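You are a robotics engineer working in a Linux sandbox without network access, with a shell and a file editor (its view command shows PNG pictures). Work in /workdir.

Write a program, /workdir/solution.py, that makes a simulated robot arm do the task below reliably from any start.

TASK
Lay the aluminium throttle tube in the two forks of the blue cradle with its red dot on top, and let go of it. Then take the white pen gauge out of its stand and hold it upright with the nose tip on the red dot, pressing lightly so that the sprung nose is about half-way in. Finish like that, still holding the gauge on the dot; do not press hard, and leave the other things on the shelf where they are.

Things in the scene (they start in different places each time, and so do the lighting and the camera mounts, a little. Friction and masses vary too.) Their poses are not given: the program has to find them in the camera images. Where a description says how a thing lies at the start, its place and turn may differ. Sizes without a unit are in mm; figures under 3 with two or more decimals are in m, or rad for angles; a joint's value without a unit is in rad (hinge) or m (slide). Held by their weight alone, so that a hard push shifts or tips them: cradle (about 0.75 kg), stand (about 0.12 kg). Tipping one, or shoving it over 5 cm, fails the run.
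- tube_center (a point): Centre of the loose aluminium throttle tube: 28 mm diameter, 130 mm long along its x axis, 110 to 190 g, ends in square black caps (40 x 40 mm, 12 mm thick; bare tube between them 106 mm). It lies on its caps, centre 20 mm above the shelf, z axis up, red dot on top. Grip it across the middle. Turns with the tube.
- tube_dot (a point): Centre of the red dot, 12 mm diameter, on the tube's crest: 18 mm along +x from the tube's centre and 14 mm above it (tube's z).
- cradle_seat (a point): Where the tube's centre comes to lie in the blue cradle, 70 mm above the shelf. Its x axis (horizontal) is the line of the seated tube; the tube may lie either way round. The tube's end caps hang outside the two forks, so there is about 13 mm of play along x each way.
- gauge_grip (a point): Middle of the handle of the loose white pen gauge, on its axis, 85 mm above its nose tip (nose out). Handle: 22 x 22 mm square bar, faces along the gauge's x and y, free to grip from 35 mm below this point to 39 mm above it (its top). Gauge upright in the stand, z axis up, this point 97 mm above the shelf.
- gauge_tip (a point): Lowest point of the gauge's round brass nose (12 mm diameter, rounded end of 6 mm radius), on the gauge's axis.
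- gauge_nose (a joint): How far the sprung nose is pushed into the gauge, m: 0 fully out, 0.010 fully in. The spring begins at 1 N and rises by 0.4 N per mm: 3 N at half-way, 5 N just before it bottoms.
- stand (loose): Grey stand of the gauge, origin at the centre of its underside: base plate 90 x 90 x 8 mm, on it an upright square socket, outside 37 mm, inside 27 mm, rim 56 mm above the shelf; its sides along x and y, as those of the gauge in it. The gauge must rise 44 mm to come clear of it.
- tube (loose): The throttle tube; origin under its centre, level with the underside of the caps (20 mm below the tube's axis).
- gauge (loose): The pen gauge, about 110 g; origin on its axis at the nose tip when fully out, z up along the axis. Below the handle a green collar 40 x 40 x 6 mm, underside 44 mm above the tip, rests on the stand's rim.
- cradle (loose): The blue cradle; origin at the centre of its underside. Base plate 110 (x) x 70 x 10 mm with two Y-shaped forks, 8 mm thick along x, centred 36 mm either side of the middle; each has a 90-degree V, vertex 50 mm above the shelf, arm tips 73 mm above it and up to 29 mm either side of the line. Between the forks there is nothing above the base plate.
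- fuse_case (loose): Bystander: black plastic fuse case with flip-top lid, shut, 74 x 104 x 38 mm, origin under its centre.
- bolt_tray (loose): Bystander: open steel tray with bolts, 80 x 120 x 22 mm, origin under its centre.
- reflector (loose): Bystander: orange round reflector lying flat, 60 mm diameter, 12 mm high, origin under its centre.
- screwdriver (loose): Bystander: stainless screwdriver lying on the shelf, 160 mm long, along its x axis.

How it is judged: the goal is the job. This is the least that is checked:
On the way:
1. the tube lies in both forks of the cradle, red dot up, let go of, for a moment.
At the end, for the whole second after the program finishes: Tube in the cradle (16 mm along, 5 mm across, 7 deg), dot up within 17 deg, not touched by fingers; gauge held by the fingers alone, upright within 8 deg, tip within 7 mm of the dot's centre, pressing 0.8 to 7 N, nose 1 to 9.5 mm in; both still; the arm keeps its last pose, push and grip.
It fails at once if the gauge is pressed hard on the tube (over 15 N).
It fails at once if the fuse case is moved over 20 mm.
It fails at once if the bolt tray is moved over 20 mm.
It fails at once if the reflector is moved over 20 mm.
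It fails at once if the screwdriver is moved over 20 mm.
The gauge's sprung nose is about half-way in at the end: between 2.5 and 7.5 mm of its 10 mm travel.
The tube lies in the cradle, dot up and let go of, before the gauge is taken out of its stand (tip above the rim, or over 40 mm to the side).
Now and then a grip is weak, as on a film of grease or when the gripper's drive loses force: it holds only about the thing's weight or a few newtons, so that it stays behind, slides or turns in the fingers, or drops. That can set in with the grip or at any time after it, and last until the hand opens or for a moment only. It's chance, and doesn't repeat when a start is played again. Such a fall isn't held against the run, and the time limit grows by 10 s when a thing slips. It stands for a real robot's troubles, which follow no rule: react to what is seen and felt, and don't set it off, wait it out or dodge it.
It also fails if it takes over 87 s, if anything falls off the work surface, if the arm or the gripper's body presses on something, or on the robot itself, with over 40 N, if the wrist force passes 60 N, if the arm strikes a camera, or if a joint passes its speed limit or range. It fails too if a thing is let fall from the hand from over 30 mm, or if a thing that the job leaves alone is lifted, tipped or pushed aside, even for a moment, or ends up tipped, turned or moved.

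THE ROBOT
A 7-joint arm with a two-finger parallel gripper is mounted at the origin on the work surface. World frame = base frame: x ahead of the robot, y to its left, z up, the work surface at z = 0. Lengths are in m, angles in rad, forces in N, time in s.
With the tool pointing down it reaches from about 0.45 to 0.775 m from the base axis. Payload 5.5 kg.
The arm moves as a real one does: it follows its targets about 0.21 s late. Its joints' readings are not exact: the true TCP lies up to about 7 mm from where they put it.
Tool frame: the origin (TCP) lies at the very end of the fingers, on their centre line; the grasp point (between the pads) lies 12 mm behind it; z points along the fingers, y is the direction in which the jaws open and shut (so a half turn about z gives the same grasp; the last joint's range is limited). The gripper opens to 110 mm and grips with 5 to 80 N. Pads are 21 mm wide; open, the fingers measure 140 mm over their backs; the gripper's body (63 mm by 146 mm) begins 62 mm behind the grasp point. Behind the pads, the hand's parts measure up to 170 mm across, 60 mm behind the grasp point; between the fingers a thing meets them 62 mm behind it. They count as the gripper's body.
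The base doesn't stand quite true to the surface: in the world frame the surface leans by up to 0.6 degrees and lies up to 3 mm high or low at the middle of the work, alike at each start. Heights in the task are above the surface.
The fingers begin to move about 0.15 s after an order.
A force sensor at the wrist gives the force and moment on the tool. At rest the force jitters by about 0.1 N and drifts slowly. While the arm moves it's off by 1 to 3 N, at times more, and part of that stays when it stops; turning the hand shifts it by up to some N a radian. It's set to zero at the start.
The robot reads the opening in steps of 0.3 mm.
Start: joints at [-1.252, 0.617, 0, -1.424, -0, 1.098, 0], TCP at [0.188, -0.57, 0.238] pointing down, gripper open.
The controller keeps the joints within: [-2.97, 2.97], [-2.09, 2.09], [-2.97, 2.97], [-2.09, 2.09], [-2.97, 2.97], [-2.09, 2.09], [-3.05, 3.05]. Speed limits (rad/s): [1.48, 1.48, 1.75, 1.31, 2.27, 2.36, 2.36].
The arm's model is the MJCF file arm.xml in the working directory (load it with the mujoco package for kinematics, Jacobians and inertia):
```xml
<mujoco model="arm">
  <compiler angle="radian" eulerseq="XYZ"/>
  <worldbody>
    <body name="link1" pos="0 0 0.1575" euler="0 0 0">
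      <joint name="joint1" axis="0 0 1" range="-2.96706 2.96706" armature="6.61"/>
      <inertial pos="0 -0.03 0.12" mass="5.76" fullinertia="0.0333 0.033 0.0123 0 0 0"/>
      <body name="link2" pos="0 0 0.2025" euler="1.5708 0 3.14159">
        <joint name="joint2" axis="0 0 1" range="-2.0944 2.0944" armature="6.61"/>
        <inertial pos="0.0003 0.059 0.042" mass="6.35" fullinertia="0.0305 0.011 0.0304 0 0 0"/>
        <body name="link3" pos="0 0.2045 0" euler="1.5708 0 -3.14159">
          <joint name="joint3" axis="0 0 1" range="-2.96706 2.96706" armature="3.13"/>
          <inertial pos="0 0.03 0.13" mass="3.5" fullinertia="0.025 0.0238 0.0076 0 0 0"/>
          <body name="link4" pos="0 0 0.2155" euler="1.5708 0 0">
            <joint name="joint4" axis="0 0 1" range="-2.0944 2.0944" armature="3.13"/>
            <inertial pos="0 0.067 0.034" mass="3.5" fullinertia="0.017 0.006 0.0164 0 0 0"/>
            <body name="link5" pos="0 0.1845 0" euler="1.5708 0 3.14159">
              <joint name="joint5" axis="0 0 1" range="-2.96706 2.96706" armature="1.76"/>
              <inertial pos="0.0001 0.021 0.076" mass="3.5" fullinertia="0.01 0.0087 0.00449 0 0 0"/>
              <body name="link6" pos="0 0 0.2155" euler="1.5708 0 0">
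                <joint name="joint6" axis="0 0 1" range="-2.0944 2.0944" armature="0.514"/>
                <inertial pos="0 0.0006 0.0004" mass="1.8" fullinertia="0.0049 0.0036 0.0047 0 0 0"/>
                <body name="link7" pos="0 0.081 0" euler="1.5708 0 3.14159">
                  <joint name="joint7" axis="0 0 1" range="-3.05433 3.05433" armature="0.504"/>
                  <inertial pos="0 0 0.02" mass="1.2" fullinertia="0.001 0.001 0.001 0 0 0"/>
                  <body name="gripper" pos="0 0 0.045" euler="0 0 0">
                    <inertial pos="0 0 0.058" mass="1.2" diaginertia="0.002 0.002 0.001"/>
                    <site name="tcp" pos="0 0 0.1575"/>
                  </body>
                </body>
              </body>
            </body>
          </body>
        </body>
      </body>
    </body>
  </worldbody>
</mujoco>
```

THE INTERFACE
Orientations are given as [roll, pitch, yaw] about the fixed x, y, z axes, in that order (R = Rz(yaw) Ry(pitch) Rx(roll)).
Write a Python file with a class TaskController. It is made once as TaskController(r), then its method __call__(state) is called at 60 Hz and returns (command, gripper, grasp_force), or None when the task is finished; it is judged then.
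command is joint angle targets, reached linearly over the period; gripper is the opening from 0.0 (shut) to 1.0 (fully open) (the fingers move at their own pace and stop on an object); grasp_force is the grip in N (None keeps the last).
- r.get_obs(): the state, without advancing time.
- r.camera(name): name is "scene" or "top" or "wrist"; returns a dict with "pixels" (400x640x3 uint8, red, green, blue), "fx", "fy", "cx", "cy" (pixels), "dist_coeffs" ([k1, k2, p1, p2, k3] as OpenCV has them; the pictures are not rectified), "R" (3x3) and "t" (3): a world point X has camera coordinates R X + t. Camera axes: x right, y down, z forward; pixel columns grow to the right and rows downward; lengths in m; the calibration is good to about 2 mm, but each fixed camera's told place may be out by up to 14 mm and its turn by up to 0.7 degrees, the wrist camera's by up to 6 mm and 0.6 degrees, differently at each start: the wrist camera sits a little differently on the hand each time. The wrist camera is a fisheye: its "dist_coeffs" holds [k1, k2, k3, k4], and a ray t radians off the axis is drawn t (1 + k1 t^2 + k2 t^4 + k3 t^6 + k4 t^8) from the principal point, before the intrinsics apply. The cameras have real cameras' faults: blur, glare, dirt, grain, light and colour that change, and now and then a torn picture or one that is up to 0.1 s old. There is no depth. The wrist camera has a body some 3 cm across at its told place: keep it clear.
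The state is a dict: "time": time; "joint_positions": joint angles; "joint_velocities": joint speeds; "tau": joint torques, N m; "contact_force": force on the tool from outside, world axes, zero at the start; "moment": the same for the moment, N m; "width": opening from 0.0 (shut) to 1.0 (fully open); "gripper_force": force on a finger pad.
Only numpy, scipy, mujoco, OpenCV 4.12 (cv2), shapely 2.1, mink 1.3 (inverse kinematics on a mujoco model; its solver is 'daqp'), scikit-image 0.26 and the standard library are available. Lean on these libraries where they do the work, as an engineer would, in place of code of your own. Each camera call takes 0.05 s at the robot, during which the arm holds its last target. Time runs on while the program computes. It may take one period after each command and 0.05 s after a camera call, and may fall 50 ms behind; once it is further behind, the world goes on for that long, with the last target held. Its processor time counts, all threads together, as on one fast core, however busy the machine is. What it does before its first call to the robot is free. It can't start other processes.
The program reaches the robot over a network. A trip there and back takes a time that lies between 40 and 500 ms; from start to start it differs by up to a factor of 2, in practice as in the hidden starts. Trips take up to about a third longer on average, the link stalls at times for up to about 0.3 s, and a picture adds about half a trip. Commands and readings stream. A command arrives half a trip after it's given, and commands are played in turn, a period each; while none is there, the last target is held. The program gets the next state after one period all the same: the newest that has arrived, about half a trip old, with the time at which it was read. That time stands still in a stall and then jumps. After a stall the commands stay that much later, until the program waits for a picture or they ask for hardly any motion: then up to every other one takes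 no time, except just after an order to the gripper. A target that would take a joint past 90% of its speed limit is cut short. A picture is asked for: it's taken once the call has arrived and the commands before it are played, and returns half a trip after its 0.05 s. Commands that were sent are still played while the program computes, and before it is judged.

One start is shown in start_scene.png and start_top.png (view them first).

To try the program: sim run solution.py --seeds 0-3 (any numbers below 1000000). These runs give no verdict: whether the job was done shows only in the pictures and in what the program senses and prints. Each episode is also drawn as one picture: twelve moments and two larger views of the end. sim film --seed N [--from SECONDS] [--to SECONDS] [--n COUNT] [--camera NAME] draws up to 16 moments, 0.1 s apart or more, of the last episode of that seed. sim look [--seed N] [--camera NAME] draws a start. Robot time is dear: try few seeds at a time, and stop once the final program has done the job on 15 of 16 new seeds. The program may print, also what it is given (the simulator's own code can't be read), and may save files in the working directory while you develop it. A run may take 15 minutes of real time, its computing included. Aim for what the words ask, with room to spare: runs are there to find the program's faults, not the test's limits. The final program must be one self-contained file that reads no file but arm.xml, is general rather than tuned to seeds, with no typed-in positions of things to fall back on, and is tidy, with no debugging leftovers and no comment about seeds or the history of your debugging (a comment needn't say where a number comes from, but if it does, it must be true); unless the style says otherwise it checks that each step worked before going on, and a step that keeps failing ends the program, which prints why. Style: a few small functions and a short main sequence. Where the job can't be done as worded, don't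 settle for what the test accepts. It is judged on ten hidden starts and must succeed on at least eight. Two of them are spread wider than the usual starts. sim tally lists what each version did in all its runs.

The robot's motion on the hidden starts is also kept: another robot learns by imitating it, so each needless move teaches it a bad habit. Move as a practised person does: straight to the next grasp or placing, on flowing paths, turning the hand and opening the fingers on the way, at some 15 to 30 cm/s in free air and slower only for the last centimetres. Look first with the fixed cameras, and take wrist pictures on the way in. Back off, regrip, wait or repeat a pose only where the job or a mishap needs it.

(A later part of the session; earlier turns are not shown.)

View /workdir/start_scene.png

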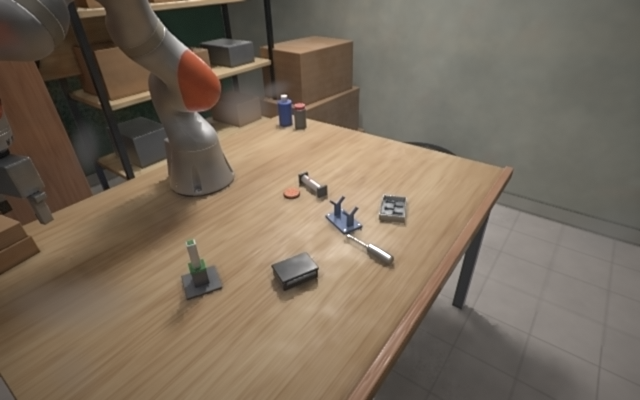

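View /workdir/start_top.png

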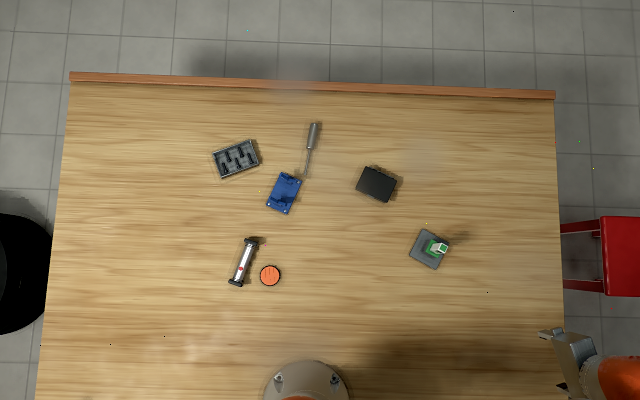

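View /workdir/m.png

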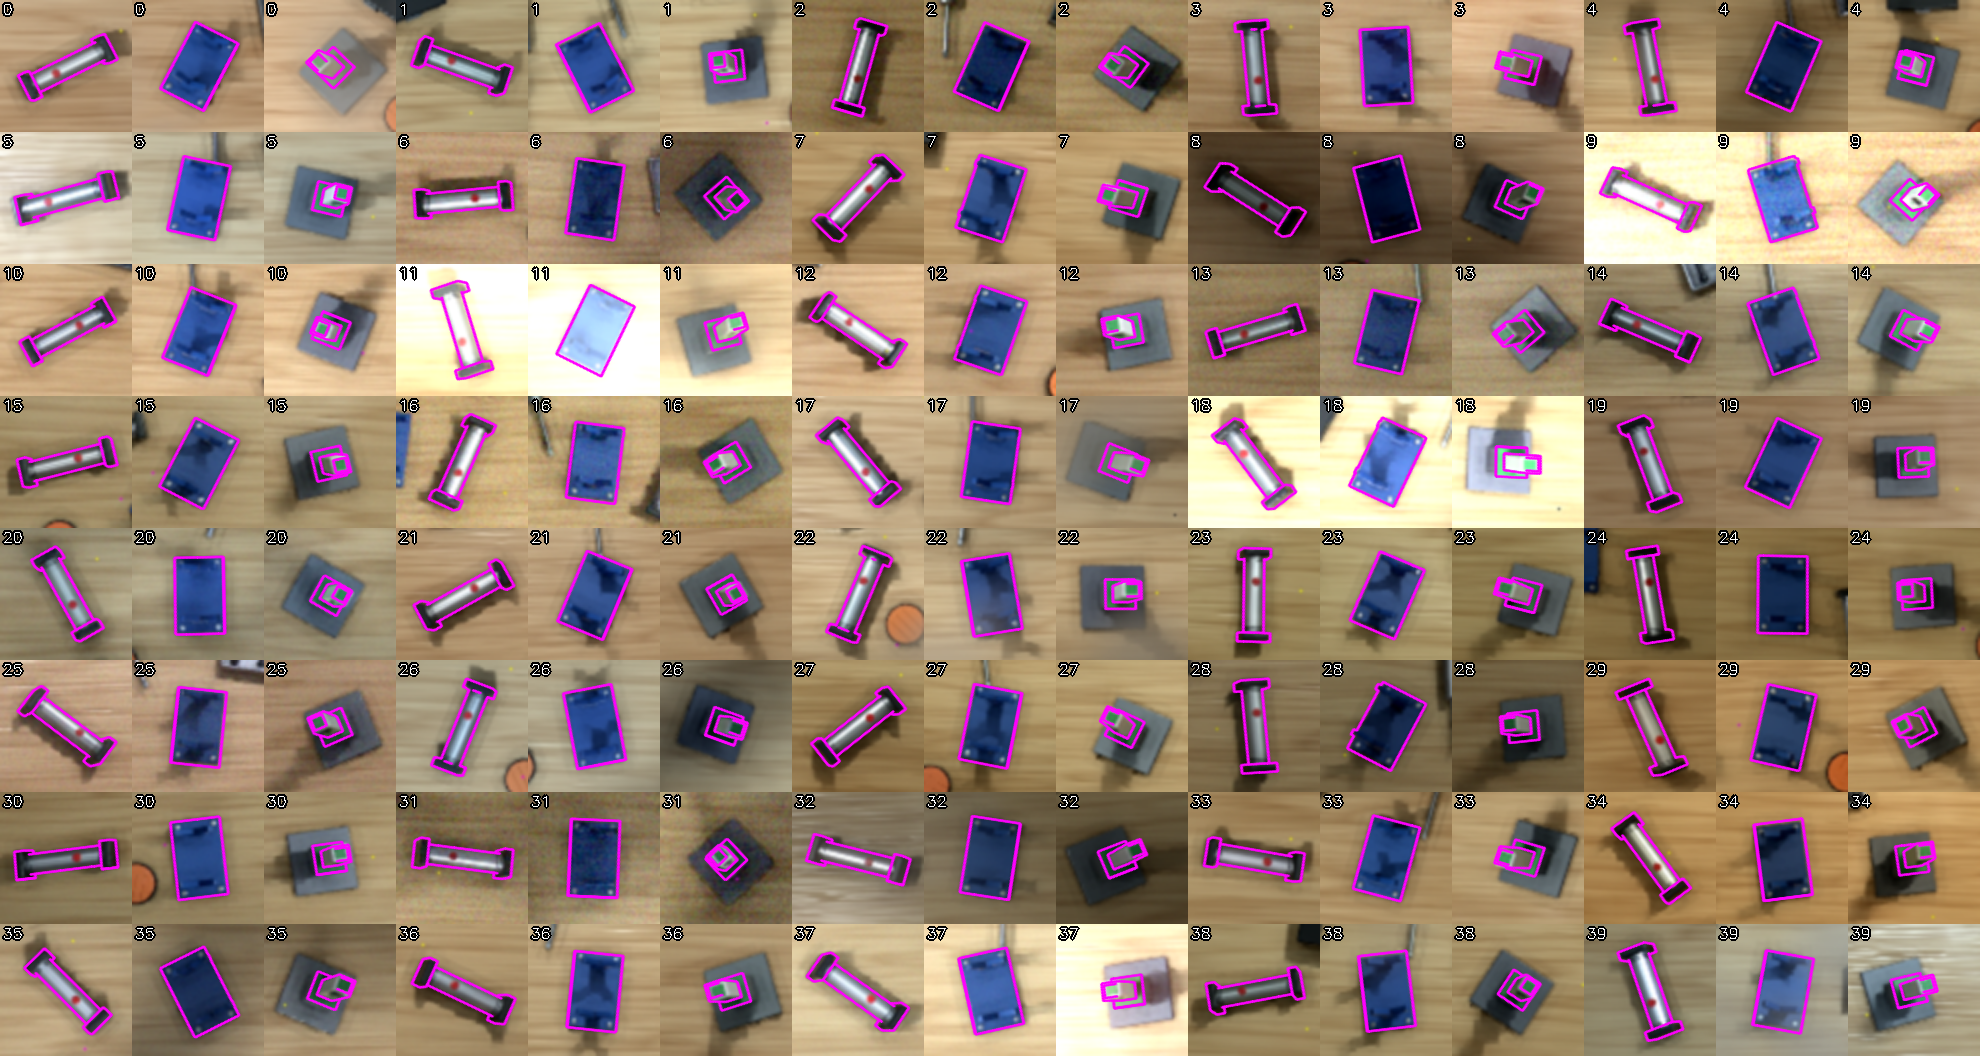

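```bash
cd /workdir; cat solution.py dev/logtail.py > try.py; sim run try.py --seeds 8-11
```

```text
seed 8: ran (88.11 s, 0.65 s of it while the program computed)
  peaks (forces smoothed over 0.04 s; joint_speed as a share of its limit): {'wrist_N': 13.02, 'joint_speed': 0.31}
  printed:
    tag 83330
      t7.4 dot roll -0.0 (caps 0.0) shift 4.8 [391.6 392.   20.4]
      t11.8 held [  0.2   0.  -10.4] turn 8.7
      t15.3 dot roll -3.6 (caps -5.3) shift 0.6 [516.2 107.5  68.6]
      t24.7 held [ 0.6  0.  72.7] turn 0.0
      t24.7 dot roll -5.6 (caps -3.7) shift 3.1 [517.2 108.5  68.7]
    nose -2.7 mm in by force, 26.9 mm by height
    nose -2.7 mm in by force, 29.9 mm by height
    nose -2.7 mm in by force, 32.9 mm by height
    Setback: the gauge does not press as it should.
      t32.6 held [ 0.9 -0.1 72.6] turn 0.1
      t44.3 held [ 0.2  0.  73. ] turn 0.0
      t44.3 dot roll -5.3 (caps -5.6) shift 3.0 [517.2 108.5  68.7]
    nose -2.9 mm in by force, 26.0 mm by height
    nose -2.4 mm in by force, 29.0 mm by height
    nose -2.4 mm in by force, 32.0 mm by height
    Setback: the gauge does not press as it should.
      t52.3 held [ 0.3 -0.  73. ] turn 0.0
      t64.0 held [ 0.2  0.  73. ] turn 0.0
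      t64.0 dot roll -5.8 (caps -5.3) shift 3.2 [517.  108.6  68.7]
    nose -2.9 mm in by force, 25.8 mm by height
    nose -2.5 mm in by force, 28.8 mm by height
    nose -3.0 mm in by force, 31.8 mm by height
    Setback: the gauge does not press as it should.
      t72.0 held [ 0.4 -0.  73.1] turn 0.0
      t83.8 held [ 0.4  0.1 73. ] turn 0.0
      t83.8 dot roll -6.0 (caps -5.8) shift 3.2 [517.  108.6  68.7]
    nose 4.4 mm in by force, 5.0 mm by height
      t86.7 held [ 0.8  0.1 72.9] turn 0.1
seed 9: ran (69.79 s, 0.61 s of it while the program computed)
  peaks (forces smoothed over 0.04 s; joint_speed as a share of its limit): {'wrist_N': 17.01, 'joint_speed': 0.69}
  printed:
    tag 40274
      t6.5 dot roll -0.6 (caps 0.0) shift 3.2 [421.5 295.8  20.1]
      t11.4 held [ 1.  -0.  -9.4] turn 7.9
      t14.9 dot roll 179.4 (caps -0.6) shift 0.0 [ 629.6 -120.8   67.2]
      t21.0 dot roll 161.9 (caps 71.9) shift 0.0 [ 632.8 -120.9   69.4]
      t27.7 dot roll -179.5 (caps 90.5) shift 0.0 [ 633.7 -122.    70.7]
      t33.5 dot roll -95.0 (caps -95.0) shift 0.0 [ 633.2 -121.2   68.9]
      t40.5 held [ 1.2  0.1 72.7] turn 0.1
      t40.5 dot roll 175.0 (caps -95.0) shift 0.0 [ 634.5 -120.4   68.9]
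    Setback: the tube no longer lies as it should.
      t42.8 held [ 1.6  0.  72.7] turn 0.0
      t48.9 dot roll -179.0 (caps 1.0) shift 0.0 [ 631.9 -121.2   70.3]
      t55.7 dot roll -106.5 (caps -106.5) shift 0.0 [ 633.  -121.8   71.8]
      t63.1 dot roll 23.0 (caps -23.0) shift 2.6 [ 630.5 -123.    71.3]
      t68.4 dot roll 4.2 (caps 11.9) shift 3.8 [ 633.  -122.4   72.3]
    Giving up: the fallen gauge lies where the hand cannot get at it.
seed 10: ran (82.27 s, 1.0 s of it while the program computed)
  peaks (forces smoothed over 0.04 s; joint_speed as a share of its limit): {'wrist_N': 13.95, 'joint_speed': 0.57}
  printed:
    tag 31793
      t4.5 dot roll 1.4 (caps -0.0) shift 0.8 [ 503.2 -170.3   20.5]
      t8.4 held [  0.6  -0.  -18.7] turn 11.4
      t10.7 dot roll 20.2 (caps 1.9) shift 5.9 [557.6  -6.9  77.8]
    Setback: the tube is not in the forks.
      t12.2 dot roll 22.1 (caps -12.6) shift 1.6 [554.3  -5.9  69.3]
    Setback: the tube cannot go on: the picture does not show the tube.
      t19.8 dot roll 7.4 (caps -2.4) shift 0.8 [555.5  -5.4  70. ]
      t26.5 held [ 0.4 -0.  72.6] turn 0.0
      t26.5 dot roll -0.2 (caps 7.5) shift 2.2 [555.5  -6.2  69.9]
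    nose -2.8 mm in by force, 25.6 mm by height
    nose -3.1 mm in by force, 28.6 mm by height
    nose -2.8 mm in by force, 31.6 mm by height
    Setback: the gauge does not press as it should.
      t33.2 held [ 0.7  0.  72.6] turn 0.1
      t43.1 held [ 0.7 -0.  72.7] turn 0.1
      t43.1 dot roll -0.3 (caps 0.0) shift 2.2 [555.4  -6.   70. ]
    nose -2.8 mm in by force, 24.2 mm by height
    nose -2.6 mm in by force, 27.2 mm by height
    nose -2.8 mm in by force, 30.2 mm by height
    Setback: the gauge does not press as it should.
      t49.9 held [ 1.  0. 73.] turn 0.0
      t59.8 held [ 0.5 -0.  72.7] turn 0.0
      t59.8 dot roll -0.2 (caps 0.0) shift 2.1 [555.6  -5.9  70. ]
    nose -2.3 mm in by force, 25.2 mm by height
    nose -2.4 mm in by force, 28.2 mm by height
    nose -2.6 mm in by force, 31.2 mm by height
    Setback: the gauge does not press as it should.
      t66.5 held [ 1.1  0.  72.9] turn 0.0
      t76.5 held [ 0.9 -0.  72.6] turn 0.1
      t76.5 dot roll -0.7 (caps 0.2) shift 2.2 [555.6  -6.   70. ]
    nose -3.1 mm in by force, 25.3 mm by height
    nose -3.3 mm in by force, 28.3 mm by height
    nose -3.2 mm in by force, 31.3 mm by height
    Setback: the gauge does not press as it should.
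    Giving up: too many setbacks.
seed 11: ran (68.64 s, 0.54 s of it while the program computed)
  peaks (forces smoothed over 0.04 s; joint_speed as a share of its limit): {'wrist_N': 14.11, 'joint_speed': 0.62}
  printed:
    tag 82748
      t7.8 dot roll -0.5 (caps 0.0) shift 0.8 [433.4 424.4  21.2]
      t13.6 held [ 4.8 -0.  -5.7] turn 0.9
      t17.9 dot roll -10.2 (caps -6.1) shift 0.6 [ 462.9 -112.4   64.7]
      t25.7 held [-0.1 -0.  73.2] turn 0.0
      t25.7 dot roll 5.1 (caps -10.1) shift 4.5 [ 466.5 -114.9   64.6]
    nose -2.8 mm in by force, 28.3 mm by height
    nose -2.2 mm in by force, 31.3 mm by height
    nose 1.0 mm in by force, 34.3 mm by height
    Setback: the gauge does not press as it should.
      t33.1 held [-0.1 -0.1 73.4] turn 0.0
      t44.6 held [-0.2 -0.1 73.1] turn 0.0
      t44.6 dot roll 4.9 (caps 5.0) shift 4.6 [ 466.4 -114.9   64.6]
    nose -2.4 mm in by force, 28.9 mm by height
    nose -1.8 mm in by force, 32.0 mm by height
    nose -1.7 mm in by force, 34.9 mm by height
    Setback: the gauge does not press as it should.
      t52.0 held [-0.2 -0.1 73.5] turn 0.0
      t63.1 held [ 0.  -0.  73.4] turn 0.0
      t63.1 dot roll 5.2 (caps 4.8) shift 4.5 [ 466.4 -115.    64.6]
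    nose 8.7 mm in by force, 6.6 mm by height
    nose 5.0 mm in by force, 2.9 mm by height
      t67.2 held [ 0.5 -0.1 73.3] turn 0.1
seed 8 drawn, picture: /workdir/pics/film_13_8.png
seed 9 drawn, picture: /workdir/pics/film_13_9.png
seed 10 drawn, picture: /workdir/pics/film_13_10.png
seed 11 drawn, picture: /workdir/pics/film_13_11.png
4 run
```

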